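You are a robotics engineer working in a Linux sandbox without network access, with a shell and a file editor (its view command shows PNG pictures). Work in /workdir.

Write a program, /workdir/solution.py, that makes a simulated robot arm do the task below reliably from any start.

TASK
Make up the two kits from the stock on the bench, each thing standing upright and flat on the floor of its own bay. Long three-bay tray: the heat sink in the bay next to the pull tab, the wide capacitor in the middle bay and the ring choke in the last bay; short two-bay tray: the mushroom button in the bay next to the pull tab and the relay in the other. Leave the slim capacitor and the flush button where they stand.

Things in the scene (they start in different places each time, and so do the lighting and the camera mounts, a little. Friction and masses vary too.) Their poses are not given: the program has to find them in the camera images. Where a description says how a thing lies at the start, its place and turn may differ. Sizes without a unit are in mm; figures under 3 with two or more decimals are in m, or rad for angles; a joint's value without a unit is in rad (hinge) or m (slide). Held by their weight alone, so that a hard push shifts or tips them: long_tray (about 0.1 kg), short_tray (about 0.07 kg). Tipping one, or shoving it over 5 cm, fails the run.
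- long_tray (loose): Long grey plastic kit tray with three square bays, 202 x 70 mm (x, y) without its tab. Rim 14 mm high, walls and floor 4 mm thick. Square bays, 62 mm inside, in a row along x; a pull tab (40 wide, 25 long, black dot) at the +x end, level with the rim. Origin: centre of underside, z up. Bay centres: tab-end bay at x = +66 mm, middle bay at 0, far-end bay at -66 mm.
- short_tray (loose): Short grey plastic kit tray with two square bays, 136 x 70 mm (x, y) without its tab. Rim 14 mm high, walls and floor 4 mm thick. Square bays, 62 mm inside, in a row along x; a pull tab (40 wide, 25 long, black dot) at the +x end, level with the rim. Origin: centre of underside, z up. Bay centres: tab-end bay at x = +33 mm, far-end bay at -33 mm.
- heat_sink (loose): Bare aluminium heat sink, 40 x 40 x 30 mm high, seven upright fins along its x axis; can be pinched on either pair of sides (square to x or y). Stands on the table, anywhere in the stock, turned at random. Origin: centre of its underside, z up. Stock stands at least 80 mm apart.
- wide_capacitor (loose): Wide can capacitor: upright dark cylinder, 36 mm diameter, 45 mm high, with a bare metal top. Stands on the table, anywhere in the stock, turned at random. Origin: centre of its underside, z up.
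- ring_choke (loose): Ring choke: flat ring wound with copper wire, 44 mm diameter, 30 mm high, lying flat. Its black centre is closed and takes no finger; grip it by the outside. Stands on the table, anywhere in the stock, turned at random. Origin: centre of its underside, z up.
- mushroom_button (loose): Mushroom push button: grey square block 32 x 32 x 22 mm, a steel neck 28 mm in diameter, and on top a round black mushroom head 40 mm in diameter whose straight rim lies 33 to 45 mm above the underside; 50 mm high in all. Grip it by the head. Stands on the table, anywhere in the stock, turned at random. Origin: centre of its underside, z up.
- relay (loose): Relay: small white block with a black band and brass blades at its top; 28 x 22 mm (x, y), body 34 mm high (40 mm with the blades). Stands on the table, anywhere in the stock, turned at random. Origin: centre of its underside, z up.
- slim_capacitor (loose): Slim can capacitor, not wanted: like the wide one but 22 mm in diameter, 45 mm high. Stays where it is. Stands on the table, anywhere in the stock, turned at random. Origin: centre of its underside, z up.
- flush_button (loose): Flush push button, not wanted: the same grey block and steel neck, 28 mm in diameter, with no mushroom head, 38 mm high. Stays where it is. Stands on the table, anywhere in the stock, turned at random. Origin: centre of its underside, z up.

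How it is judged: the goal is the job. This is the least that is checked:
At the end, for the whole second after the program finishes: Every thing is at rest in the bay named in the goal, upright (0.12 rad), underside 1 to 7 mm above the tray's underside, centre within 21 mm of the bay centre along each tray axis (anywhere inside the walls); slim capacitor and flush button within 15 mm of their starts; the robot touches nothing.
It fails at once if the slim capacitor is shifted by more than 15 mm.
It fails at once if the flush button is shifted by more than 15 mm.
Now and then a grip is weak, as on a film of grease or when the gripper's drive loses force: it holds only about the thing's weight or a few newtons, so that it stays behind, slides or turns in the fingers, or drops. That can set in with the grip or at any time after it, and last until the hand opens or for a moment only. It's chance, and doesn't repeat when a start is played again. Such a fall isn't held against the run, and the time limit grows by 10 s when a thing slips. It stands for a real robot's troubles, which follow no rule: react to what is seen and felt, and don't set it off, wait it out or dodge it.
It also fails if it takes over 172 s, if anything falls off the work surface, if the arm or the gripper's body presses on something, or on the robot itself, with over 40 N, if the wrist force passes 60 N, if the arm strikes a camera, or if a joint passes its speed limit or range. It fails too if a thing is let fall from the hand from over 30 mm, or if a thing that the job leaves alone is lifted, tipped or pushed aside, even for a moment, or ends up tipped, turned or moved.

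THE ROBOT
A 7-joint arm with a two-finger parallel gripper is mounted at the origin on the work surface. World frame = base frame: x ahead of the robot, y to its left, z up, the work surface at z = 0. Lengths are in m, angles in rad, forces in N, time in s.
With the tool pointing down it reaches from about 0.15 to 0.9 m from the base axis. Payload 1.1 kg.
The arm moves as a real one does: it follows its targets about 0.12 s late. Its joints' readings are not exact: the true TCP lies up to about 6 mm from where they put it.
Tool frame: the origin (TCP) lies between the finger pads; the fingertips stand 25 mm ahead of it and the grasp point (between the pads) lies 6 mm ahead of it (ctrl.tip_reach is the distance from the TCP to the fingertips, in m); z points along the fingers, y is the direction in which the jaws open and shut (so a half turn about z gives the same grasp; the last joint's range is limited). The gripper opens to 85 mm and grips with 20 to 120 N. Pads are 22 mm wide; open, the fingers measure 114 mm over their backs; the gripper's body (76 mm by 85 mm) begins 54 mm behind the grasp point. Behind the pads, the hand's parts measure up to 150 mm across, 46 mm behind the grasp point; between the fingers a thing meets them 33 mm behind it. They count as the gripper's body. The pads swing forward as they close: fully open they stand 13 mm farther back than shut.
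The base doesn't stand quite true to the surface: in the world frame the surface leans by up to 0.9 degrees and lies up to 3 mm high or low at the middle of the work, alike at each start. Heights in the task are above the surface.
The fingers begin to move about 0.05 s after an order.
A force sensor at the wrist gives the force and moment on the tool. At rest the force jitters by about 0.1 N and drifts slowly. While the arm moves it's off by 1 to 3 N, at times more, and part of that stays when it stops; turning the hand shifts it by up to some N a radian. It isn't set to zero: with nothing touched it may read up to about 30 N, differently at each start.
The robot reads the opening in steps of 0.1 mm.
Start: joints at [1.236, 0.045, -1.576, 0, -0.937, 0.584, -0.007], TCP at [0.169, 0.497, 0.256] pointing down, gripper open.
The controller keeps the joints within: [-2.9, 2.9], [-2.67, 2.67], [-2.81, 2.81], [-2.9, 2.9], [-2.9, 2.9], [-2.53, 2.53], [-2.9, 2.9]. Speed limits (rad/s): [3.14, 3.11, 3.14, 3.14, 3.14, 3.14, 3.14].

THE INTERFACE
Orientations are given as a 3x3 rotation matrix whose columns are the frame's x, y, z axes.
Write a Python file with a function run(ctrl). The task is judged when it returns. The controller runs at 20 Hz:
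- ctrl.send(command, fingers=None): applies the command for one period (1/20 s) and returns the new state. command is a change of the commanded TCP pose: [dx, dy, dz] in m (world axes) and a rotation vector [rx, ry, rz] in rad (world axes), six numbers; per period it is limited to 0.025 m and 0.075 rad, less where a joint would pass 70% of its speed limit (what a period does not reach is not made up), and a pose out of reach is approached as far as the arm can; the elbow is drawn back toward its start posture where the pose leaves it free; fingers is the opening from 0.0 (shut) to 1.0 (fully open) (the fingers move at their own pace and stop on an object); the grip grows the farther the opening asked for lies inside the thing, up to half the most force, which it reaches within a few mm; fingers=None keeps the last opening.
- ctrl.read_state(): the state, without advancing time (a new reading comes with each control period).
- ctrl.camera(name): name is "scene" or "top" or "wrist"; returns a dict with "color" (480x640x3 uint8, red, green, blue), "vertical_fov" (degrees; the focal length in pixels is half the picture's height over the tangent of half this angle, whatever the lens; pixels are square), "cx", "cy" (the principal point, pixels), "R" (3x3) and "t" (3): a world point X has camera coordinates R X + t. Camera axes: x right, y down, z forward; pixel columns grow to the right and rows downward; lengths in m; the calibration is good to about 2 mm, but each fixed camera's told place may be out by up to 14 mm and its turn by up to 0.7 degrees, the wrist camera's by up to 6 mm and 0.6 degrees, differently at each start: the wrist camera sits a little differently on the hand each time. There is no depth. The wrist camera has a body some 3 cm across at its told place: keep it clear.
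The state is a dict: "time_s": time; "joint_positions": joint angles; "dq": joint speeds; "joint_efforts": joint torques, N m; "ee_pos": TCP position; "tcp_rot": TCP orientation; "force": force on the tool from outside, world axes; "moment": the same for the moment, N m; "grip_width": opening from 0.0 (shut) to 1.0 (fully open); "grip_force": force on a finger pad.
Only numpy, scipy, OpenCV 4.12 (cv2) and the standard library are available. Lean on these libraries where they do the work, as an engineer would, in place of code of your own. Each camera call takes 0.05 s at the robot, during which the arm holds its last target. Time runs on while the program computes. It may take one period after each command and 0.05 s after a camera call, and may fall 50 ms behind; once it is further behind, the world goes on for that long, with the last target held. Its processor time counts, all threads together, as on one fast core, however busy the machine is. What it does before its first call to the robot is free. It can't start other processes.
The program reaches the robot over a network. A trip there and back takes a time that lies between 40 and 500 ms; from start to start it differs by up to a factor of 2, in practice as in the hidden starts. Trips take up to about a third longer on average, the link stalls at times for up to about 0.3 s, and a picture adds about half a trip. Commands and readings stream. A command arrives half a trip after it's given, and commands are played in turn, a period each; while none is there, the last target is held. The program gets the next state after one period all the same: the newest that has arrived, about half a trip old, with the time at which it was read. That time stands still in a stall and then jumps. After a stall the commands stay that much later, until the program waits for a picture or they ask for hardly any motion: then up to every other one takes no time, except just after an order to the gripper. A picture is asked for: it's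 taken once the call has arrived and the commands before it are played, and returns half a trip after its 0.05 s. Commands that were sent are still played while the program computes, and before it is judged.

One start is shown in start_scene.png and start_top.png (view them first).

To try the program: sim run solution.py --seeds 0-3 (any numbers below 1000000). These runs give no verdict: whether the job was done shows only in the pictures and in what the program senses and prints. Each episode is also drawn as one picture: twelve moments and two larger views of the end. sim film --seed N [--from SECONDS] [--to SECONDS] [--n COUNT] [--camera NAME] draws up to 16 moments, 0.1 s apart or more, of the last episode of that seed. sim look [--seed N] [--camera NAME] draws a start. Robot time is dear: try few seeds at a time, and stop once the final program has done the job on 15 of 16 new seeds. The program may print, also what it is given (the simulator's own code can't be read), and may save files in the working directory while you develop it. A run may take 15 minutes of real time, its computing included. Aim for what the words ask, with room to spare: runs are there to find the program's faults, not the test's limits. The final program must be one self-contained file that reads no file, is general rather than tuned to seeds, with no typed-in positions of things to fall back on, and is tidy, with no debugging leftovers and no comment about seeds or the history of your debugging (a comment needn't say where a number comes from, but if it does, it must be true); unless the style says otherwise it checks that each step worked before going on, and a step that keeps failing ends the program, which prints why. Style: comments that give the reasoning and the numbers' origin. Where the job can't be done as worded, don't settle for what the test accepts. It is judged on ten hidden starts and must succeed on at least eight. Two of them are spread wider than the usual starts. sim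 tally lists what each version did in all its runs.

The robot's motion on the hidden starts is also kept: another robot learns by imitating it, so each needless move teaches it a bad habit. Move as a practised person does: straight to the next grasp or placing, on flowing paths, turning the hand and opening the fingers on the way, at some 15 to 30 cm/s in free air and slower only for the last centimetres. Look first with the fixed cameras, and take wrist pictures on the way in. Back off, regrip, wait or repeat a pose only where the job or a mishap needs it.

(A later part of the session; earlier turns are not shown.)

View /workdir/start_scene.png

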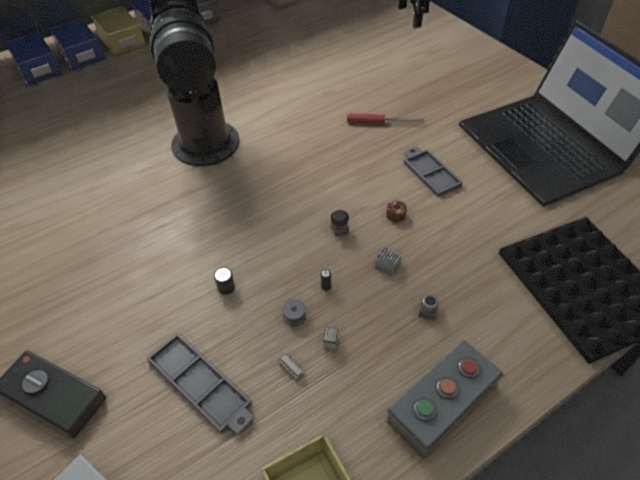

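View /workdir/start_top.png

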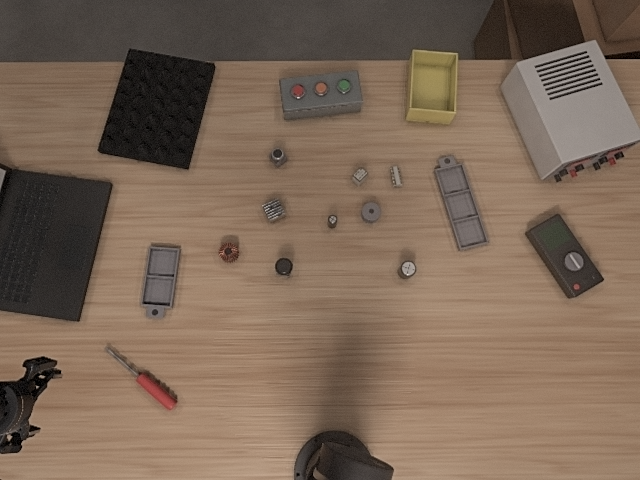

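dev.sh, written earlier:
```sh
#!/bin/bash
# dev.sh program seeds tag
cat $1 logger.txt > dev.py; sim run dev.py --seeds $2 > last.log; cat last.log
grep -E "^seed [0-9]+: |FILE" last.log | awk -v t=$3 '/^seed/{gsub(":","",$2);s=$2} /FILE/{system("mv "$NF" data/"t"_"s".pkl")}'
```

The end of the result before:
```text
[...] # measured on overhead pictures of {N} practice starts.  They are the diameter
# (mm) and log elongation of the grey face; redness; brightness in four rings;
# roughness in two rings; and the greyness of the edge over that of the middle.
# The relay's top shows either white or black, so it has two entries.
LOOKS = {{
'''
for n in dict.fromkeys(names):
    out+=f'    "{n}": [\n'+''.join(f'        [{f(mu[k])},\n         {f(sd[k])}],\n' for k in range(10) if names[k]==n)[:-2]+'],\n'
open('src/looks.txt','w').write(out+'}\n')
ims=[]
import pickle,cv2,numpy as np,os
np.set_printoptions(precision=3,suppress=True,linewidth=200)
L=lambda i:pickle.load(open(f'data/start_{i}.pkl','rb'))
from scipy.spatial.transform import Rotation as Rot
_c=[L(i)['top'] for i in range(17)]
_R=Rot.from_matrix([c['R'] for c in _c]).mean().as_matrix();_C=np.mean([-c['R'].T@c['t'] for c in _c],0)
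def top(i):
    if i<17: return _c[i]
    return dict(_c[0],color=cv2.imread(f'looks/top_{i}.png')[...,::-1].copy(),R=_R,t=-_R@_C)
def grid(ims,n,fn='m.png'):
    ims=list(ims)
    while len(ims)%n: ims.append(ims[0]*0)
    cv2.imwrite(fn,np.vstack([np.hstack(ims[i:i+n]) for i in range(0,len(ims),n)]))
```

```bash
cd /workdir && cat > t23.py <<'E'
from common import *; from solution import *
P=[];T=[]
for i in range(140):
    v=View(top(i));s=find_stock(v);t=find_trays(v)
    P+= [a.xy for a in s.values()];T.append([np.r_[a.xy,wrap(a.yaw-k*np.pi)] for k,a in enumerate(t.values())])
P=np.array(P);print(P.min(0),P.max(0));T=np.array(T);print(T.min(0),T.max(0))
E
python3 t23.py; sim run solution.py --seeds 200-203
```

```text
[ 0.341 -0.272] [0.76  0.255]
[[ 0.382 -0.404 -0.349]
 [ 0.384 -0.407 -0.37 ]] [[0.666 0.42  0.328]
 [0.695 0.412 0.28 ]]
seed 200: ran (38.98 s, 0.14 s of it while the program computed)
  peaks (forces smoothed over 0.04 s; joint_speed as a share of its limit): {'wrist_N': 28.67, 'joint_speed': 0.25}
  printed:
    relay: the grip is weak (12 N), gripping afresh
    Both kits are made up.
seed 201: ran (39.51 s, 0.14 s of it while the program computed)
  peaks (forces smoothed over 0.04 s; joint_speed as a share of its limit): {'wrist_N': 27.41, 'joint_speed': 0.42}
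  printed:
    Both kits are made up.
seed 202: ran (42.09 s, 0.13 s of it while the program computed)
  peaks (forces smoothed over 0.04 s; joint_speed as a share of its limit): {'wrist_N': 26.12, 'joint_speed': 0.29}
  printed:
    Both kits are made up.
seed 203: ran (43.05 s, 0.19 s of it while the program computed)
  peaks (forces smoothed over 0.04 s; joint_speed as a share of its limit): {'wrist_N': 25.05, 'joint_speed': 0.24}
  printed:
    heat sink: it may have moved in the fingers
    Both kits are made up.
seed 200 drawn, picture: /workdir/pics/film_49_200.png
seed 201 drawn, picture: /workdir/pics/film_49_201.png
seed 202 drawn, picture: /workdir/pics/film_49_202.png
seed 203 drawn, picture: /workdir/pics/film_49_203.png
4 run
```

```bash
cd /workdir && cat > ends.py <<'E'
import sys,cv2,glob,numpy as np,os
rows=[]
for s in sys.argv[1:]:
    f=max(glob.glob(f'pics/film_*_{s}.png'),key=os.path.getmtime);im=cv2.imread(f)
    a=cv2.resize(im[40:225,40:270],None,fx=450/185,fy=450/185,interpolation=cv2.INTER_CUBIC)[:450,:400+80]
    b=cv2.resize(im[490:675,940:1170],None,fx=450/185,fy=450/185,interpolation=cv2.INTER_CUBIC)[:450,:400+80]
    t=cv2.resize(im[790:1015,730:1090],None,fx=2,fy=2,interpolation=cv2.INTER_CUBIC)
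    r=np.hstack([a,b,im[675:,130:470],t]);cv2.putText(r,s,(5,30),0,1,(0,255,255),2);rows.append(r)
cv2.imwrite('ends.png',np.vstack(rows))
E
python3 ends.py 200 201 202 203
cat > t24.py <<'E'
from common import *; from solution import *
R=[];X=[]
for i in range(140):
    v=View(top(i));s=find_stock(v)
    for a in s.values(): R.append((a.xy[0],a.xy[1],i,a.name))
    used=np.array([a.xy for a in s.values()])
    for c,f in small_items(v):
        if np.linalg.norm(used-c[:2],axis=1).min()>.02:
            n=min(KINDS,key=lambda n:misfit(n,f));true=[misfit(n,g) for d,g in small_items(v) if np.linalg.norm(d[:2]-s[n].xy)<.02] if misfit(n,f)<5 else [0]
            X.append((round(misfit(n,f),1),round(true[0],1),n,c[:2].round(2),round(outlying(c)),i))
R.sort();print([(round(a,3),round(b,3),i,n) for a,b,i,n in R[-8:]]);print(np.percentile([r[0] for r in R],[0,1,50,99]),np.percentile([r[1] for r in R],[0,1,50,99]))
X.sort(key=lambda x:x[0]-x[1]);print(len(X));[print(x) for x in X[:15]]
E
python3 t24.py
```

View /workdir/ends.png

```text
[(np.float64(0.734), np.float64(0.008), 32, 'mushroom button'), (np.float64(0.735), np.float64(-0.149), 47, 'terminal strip'), (np.float64(0.735), np.float64(-0.051), 103, 'spool'), (np.float64(0.735), np.float64(0.114), 101, 'mushroom button'), (np.float64(0.737), np.float64(0.047), 132, 'spool'), (np.float64(0.74), np.float64(0.009), 101, 'heat sink'), (np.float64(0.743), np.float64(-0.079), 82, 'terminal strip'), (np.float64(0.76), np.float64(0.224), 63, 'flush button')]
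[0.341 0.394 0.566 0.723] [-0.272 -0.231  0.002  0.229]
899
(np.float64(-9.0), np.float64(0.2), 'relay', array([ 0.7 , -0.46]), 45, 104)
(np.float64(-8.4), np.float64(0.2), 'relay', array([ 0.74, -0.45]), 40, 104)
(np.float64(-8.1), np.float64(0.2), 'relay', array([ 0.8 , -0.43]), 33, 104)
(np.float64(-6.8), np.float64(0.2), 'relay', array([ 0.84, -0.16]), 38, 104)
(np.float64(-6.7), np.float64(0.2), 'relay', array([ 0.86, -0.41]), 44, 104)
(np.float64(-13.2), np.float64(-7.0), 'relay', array([ 0.39, -0.53]), 67, 41)
(np.float64(-10.2), np.float64(-4.1), 'ring choke', array([0.14, 0.34]), 46, 71)
(np.float64(-9.8), np.float64(-4.1), 'ring choke', array([0.18, 0.38]), 32, 71)
(np.float64(-8.7), np.float64(-3.1), 'ring choke', array([ 0.82, -0.41]), 29, 14)
(np.float64(-10.4), np.float64(-6.7), 'ring choke', array([ 0.81, -0.22]), 28, 82)
(np.float64(-2.1), np.float64(0.2), 'relay', array([ 0.84, -0.27]), 38, 104)
(np.float64(-8.4), np.float64(-7.0), 'relay', array([ 0.68, -0.56]), 78, 41)
(np.float64(-16.2), np.float64(-14.8), 'relay', array([ 0.66, -0.52]), 63, 34)
(np.float64(-10.4), np.float64(-9.1), 'ring choke', array([0.14, 0.35]), 47, 75)
(np.float64(-6.6), np.float64(-5.5), 'ring choke', array([0.2, 0.4]), 26, 103)
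```

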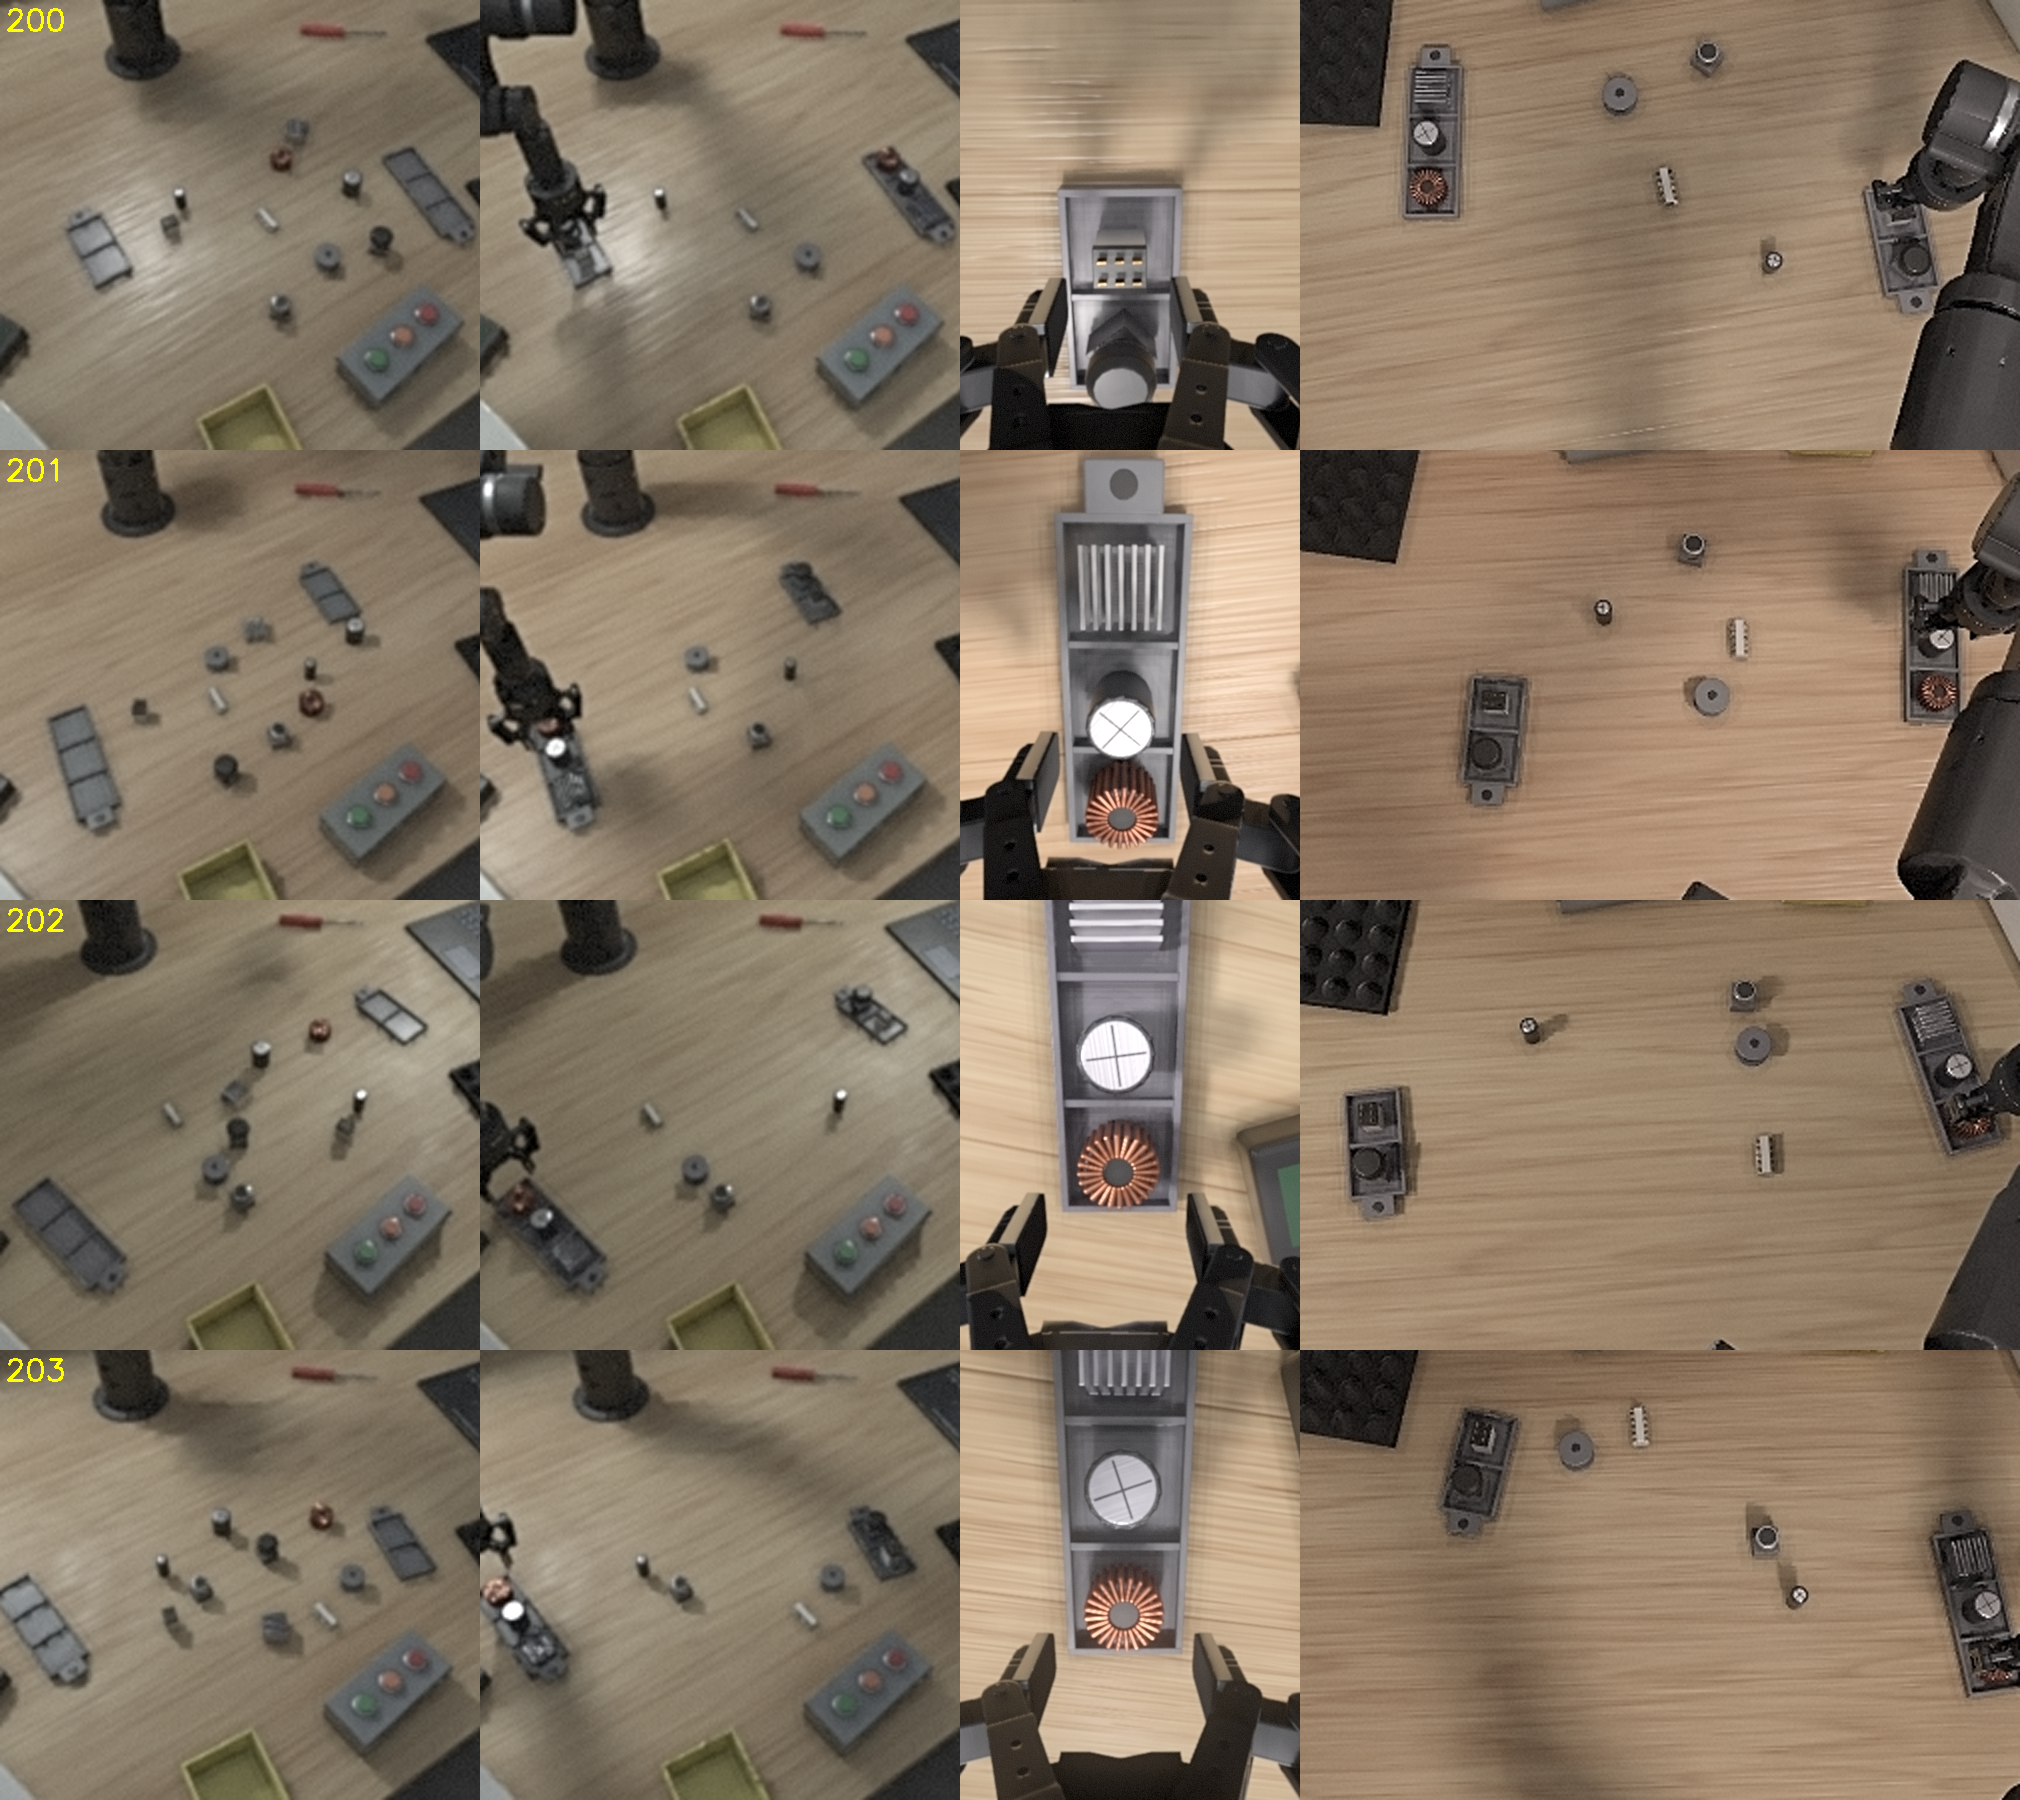

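```bash
cd /workdir && sim run solution.py --seeds 204-207 | grep -v drawn; python3 ends.py 204 205 206 207
```

View /workdir/ends.png

```text
seed 204: ran (40.88 s, 0.19 s of it while the program computed)
  peaks (forces smoothed over 0.04 s; joint_speed as a share of its limit): {'wrist_N': 26.92, 'joint_speed': 0.38}
  printed:
    ring choke: it may have moved in the fingers
    Both kits are made up.
seed 205: ran (38.61 s, 0.13 s of it while the program computed)
  peaks (forces smoothed over 0.04 s; joint_speed as a share of its limit): {'wrist_N': 28.71, 'joint_speed': 0.47}
  printed:
    ring choke: it may have moved in the fingers
    Both kits are made up.
seed 206: ran (35.52 s, 0.12 s of it while the program computed)
  peaks (forces smoothed over 0.04 s; joint_speed as a share of its limit): {'wrist_N': 27.98, 'joint_speed': 0.37}
  printed:
    Both kits are made up.
seed 207: ran (41.91 s, 0.16 s of it while the program computed)
  peaks (forces smoothed over 0.04 s; joint_speed as a share of its limit): {'wrist_N': 24.8, 'joint_speed': 0.34}
  printed:
    ring choke: the grip is weak (23 N), gripping afresh
    Both kits are made up.
4 run
```

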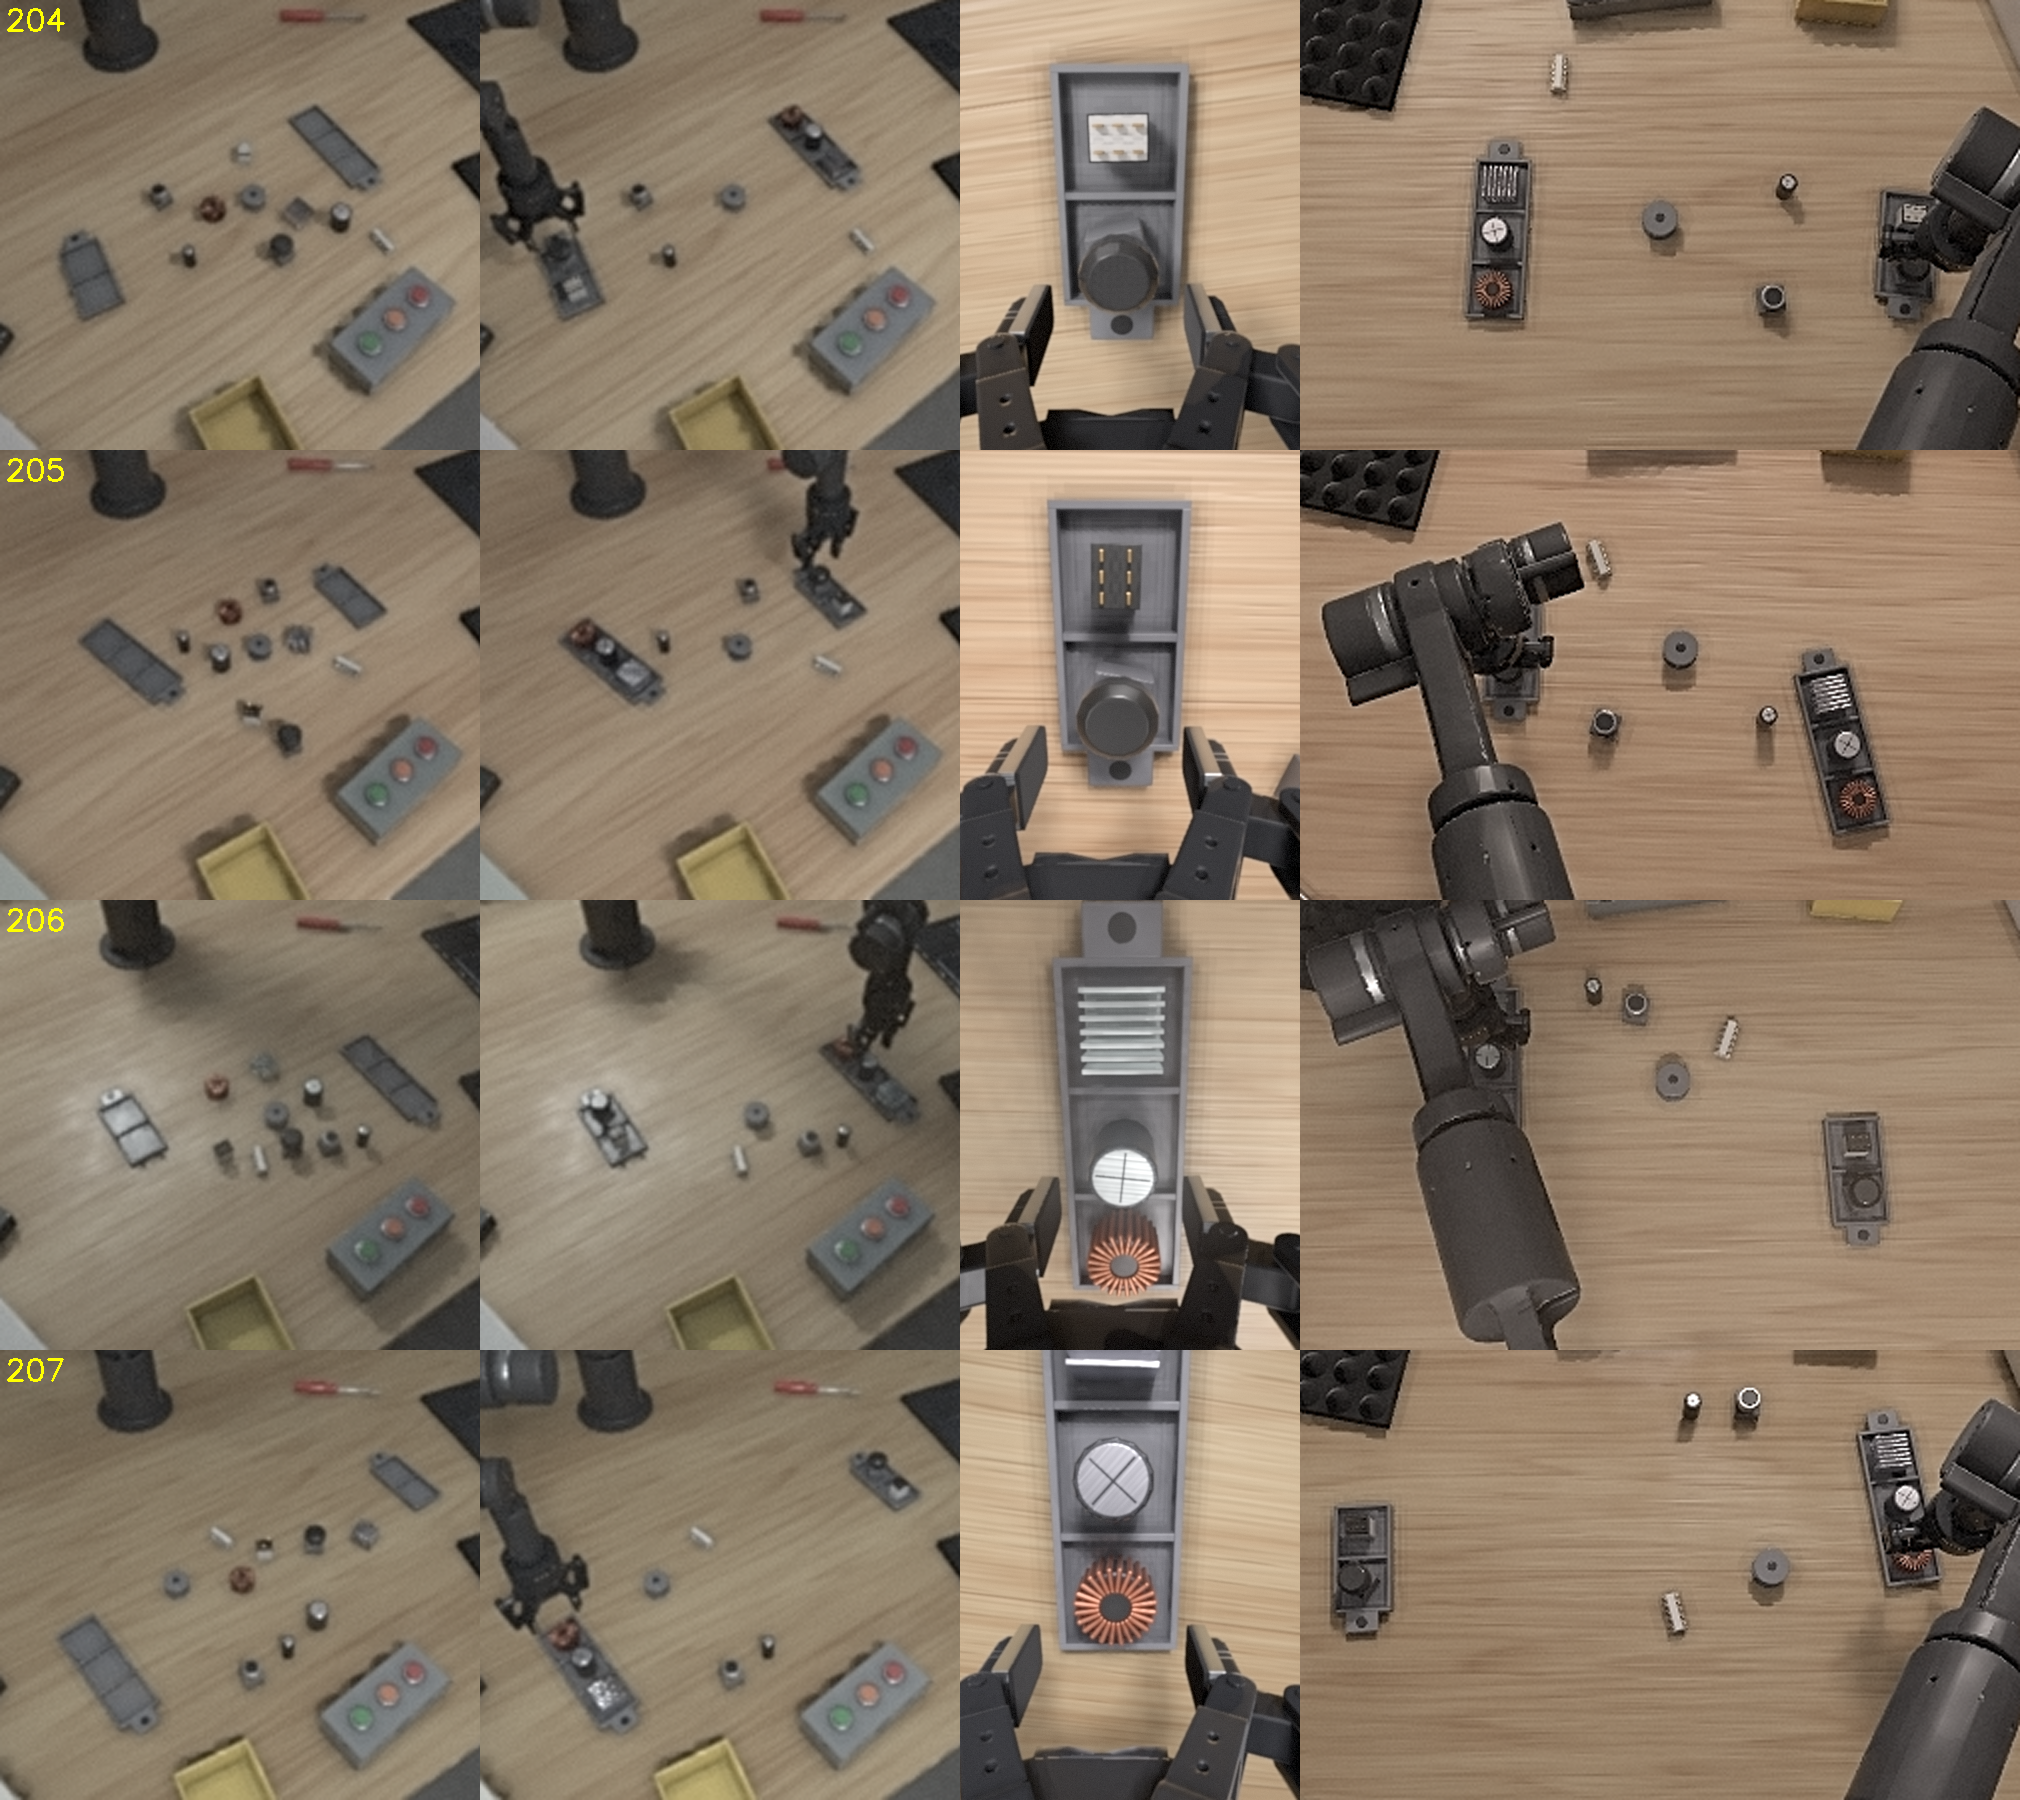

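```bash
cd /workdir && ./dev.sh dbg.py 204 h
```

```text
seed 204: ran (39.15 s, 0.12 s of it while the program computed)
  peaks (forces smoothed over 0.04 s; joint_speed as a share of its limit): {'wrist_N': 26.91, 'joint_speed': 0.38}
  printed:
       3.9 find relay [-14.5   6.5] [0.79, 0.53] 2.52 0.0
       5.5 grip 26.7 62.2
       shift 0 0.63 F 59.5
       8.1 tray [-0.2  1.8  0. ] -0.006 0.59
       9.4 released shift 0 0.61 dz -0.4
       11.5 find ring choke [ 5.  -0.1] [0.93] 0.0 0.0
       13.2 grip 41.7 60.7
       shift 0 0.83 F 60.7
       15.4 tray [-4.5 -1.4  0. ] -0.009 0.68
       16.7 released shift 0 0.82 dz -0.2
       18.8 find heat sink [ 0.8 -0.1] [0.69] 0.13 0.0
       20.2 grip 38.4 65.1
       shift 0 0.79 F 63.0
       22.1 tray [4.1 1.  0. ] 0.002 0.67
       23.3 released shift 0 0.65 dz -0.2
       25.1 find wide capacitor [2.7 0.1] [0.95] 0.0 0.0
       26.5 grip 34.2 61.6
       shift 0 0.84 F 60.1
       28.4 tray [-0.4 -0.5  0. ] 0.0 0.68
       29.6 released shift 0 0.81 dz -0.3
       31.8 find mushroom button [1.9 1.6] [0.91] 0.0 0.0
       33.2 grip 37.3 60.3
       shift 0 0.85 F 60.1
       35.7 tray [-0.8 -0.3  0. ] 0.001 0.71
       37.0 released shift 0 0.70 dz -0.4
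    Both kits are made up.
    FILE data/run_1799224804394071.pkl
seed 204 drawn, picture: /workdir/pics/film_54_204.png
1 run
```

```bash
cd /workdir && sim run solution.py --seeds 208-211 | grep -v drawn; python3 ends.py 208 209 210 211
```

View /workdir/ends.png

```text
seed 208: ran (44.21 s, 0.23 s of it while the program computed)
  peaks (forces smoothed over 0.04 s; joint_speed as a share of its limit): {'wrist_N': 27.69, 'joint_speed': 0.29}
  printed:
    mushroom button: it slipped from the fingers
    Both kits are made up.
seed 209: ran (37.87 s, 0.12 s of it while the program computed)
  peaks (forces smoothed over 0.04 s; joint_speed as a share of its limit): {'wrist_N': 28.61, 'joint_speed': 0.32}
  printed:
    Both kits are made up.
seed 210: ran (41.72 s, 0.31 s of it while the program computed)
  peaks (forces smoothed over 0.04 s; joint_speed as a share of its limit): {'wrist_N': 27.33, 'joint_speed': 0.28}
  printed:
    mushroom button: it slipped from the fingers
    Both kits are made up.
seed 211: ran (39.13 s, 0.12 s of it while the program computed)
  peaks (forces smoothed over 0.04 s; joint_speed as a share of its limit): {'wrist_N': 26.11, 'joint_speed': 0.23}
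  printed:
    Both kits are made up.
4 run
```

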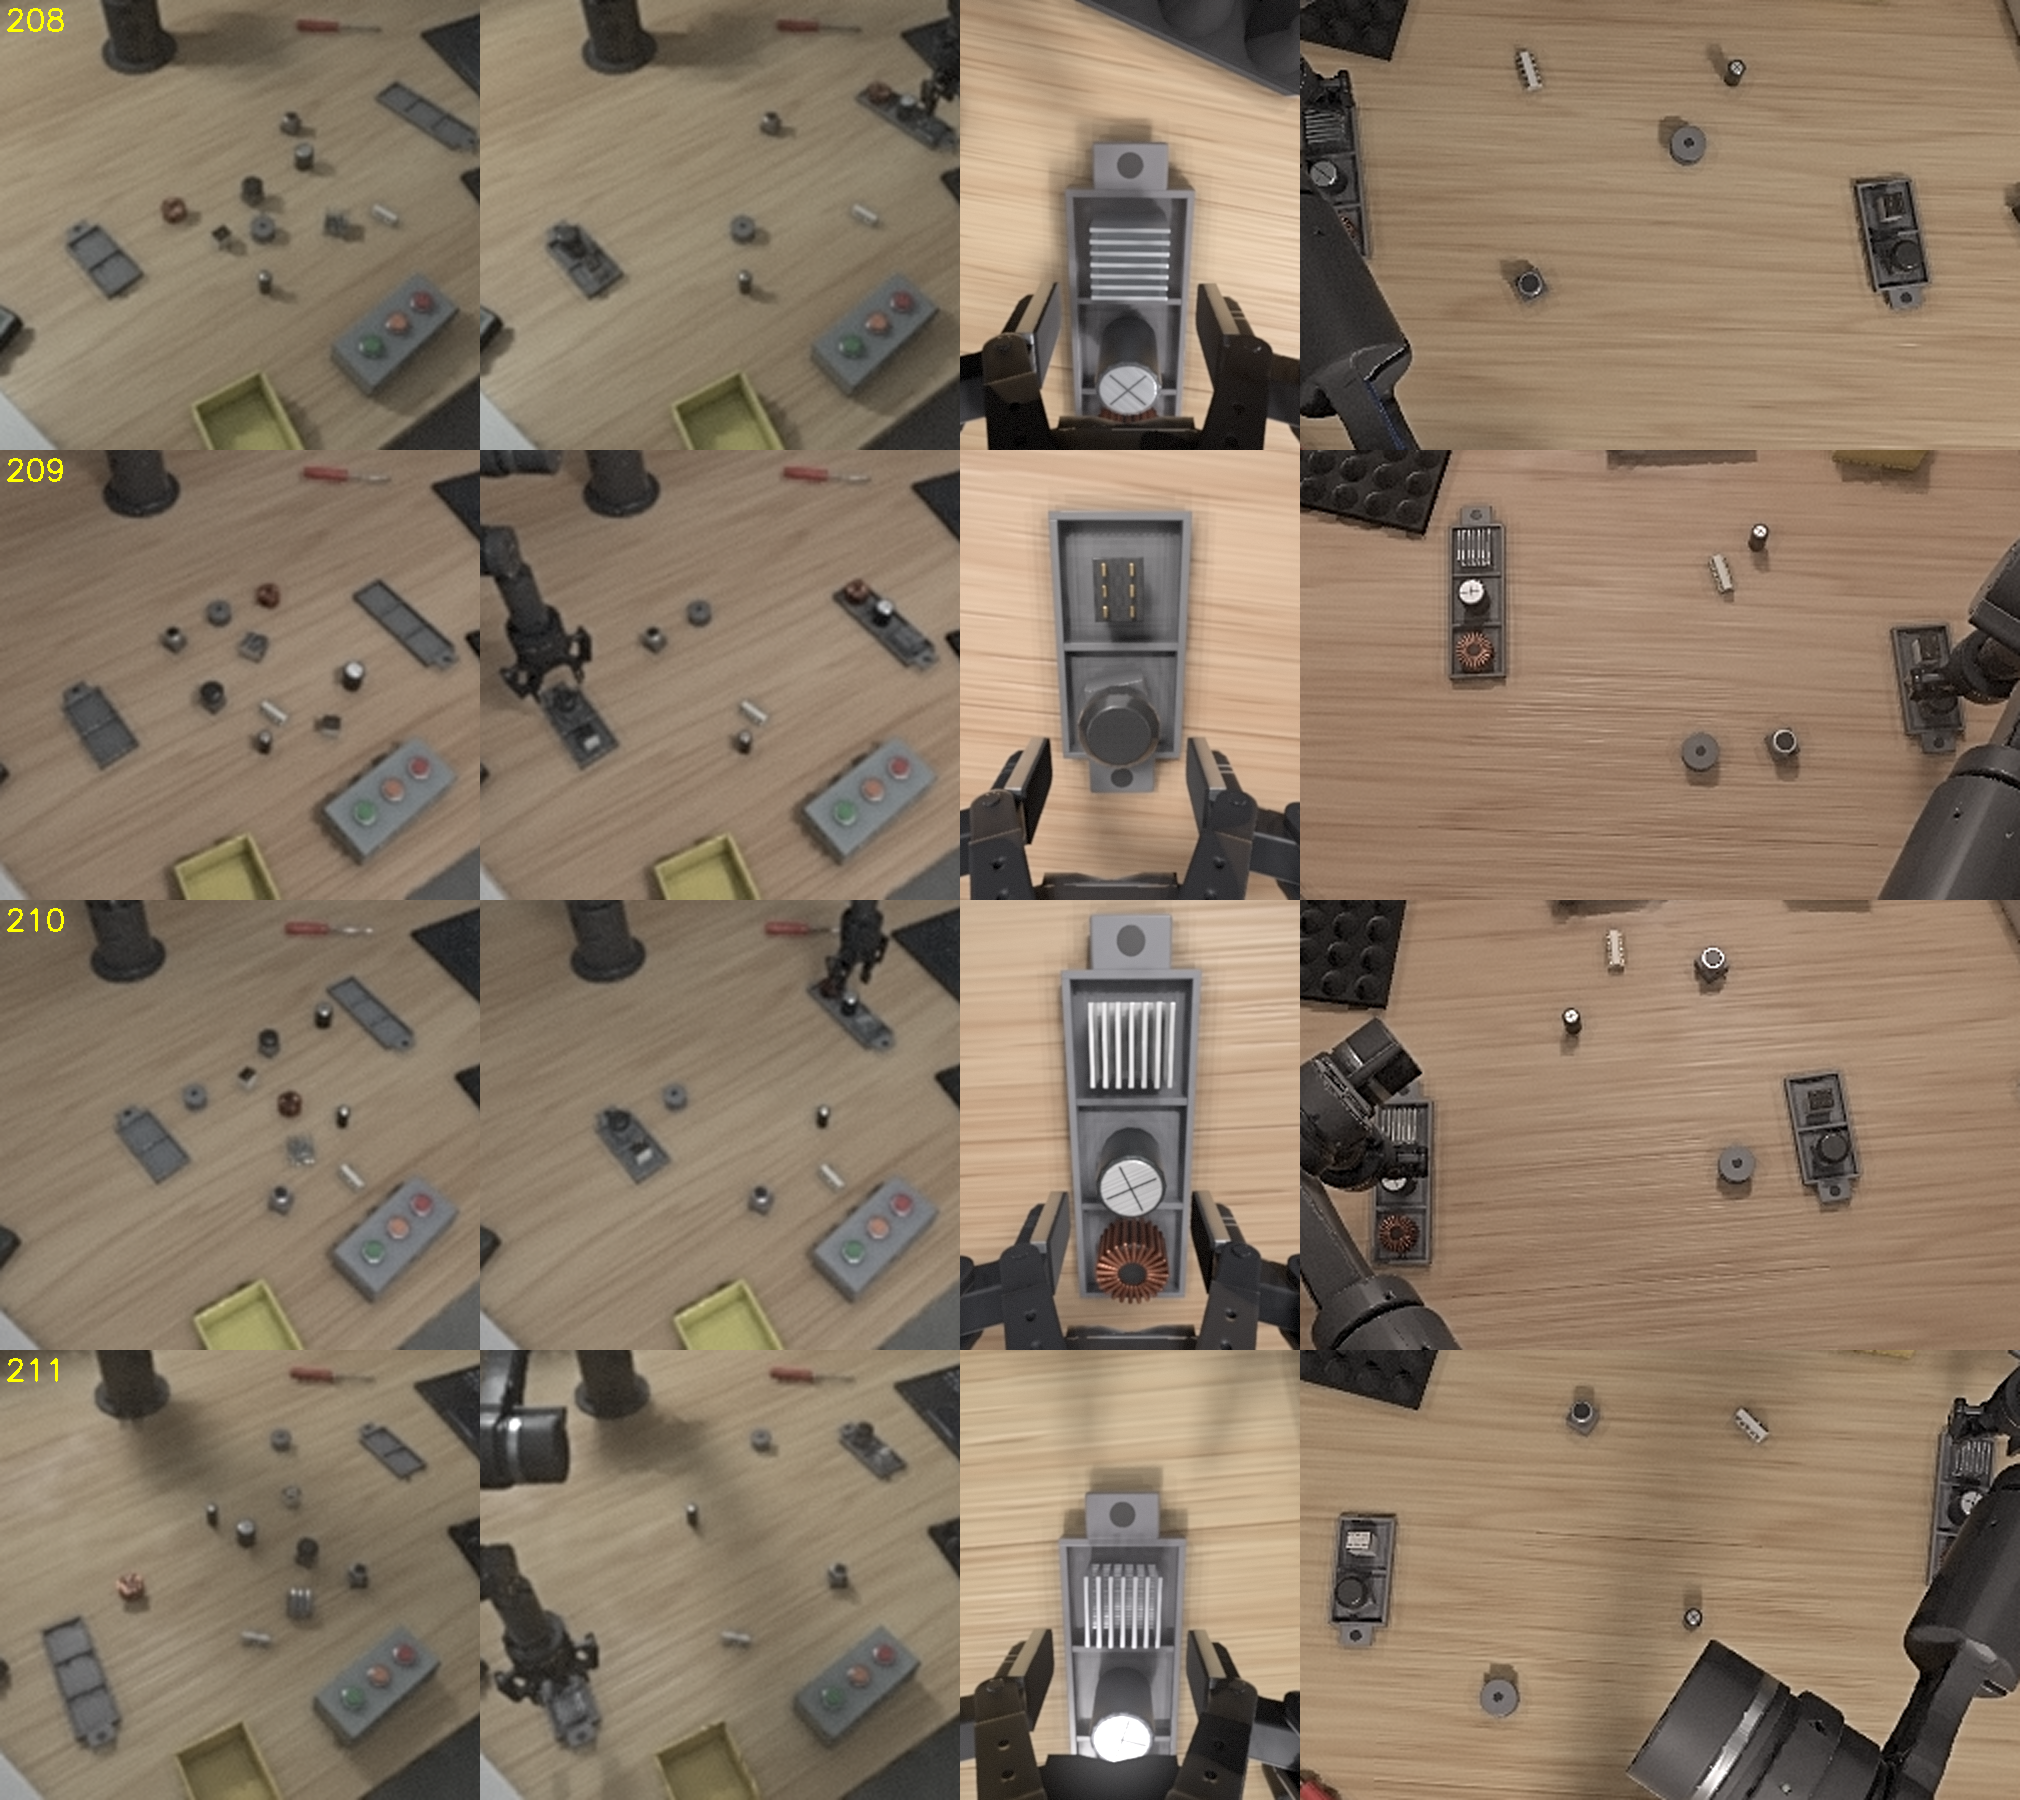

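```bash
cd /workdir && sim film --seed 208 --n 16 --camera wrist --from 1 --to 43; sim film --seed 210 --n 16 --camera wrist --from 1 --to 41; sim film --seed 211 --n 9 --camera top --from 18 --to 38
```

```text
picture: /workdir/pics/part_0_208.png
picture: /workdir/pics/part_1_210.png
picture: /workdir/pics/part_2_211.png
```

View /workdir/pics/part_0_208.png

View /workdir/pics/part_1_210.png

View /workdir/pics/part_2_211.png

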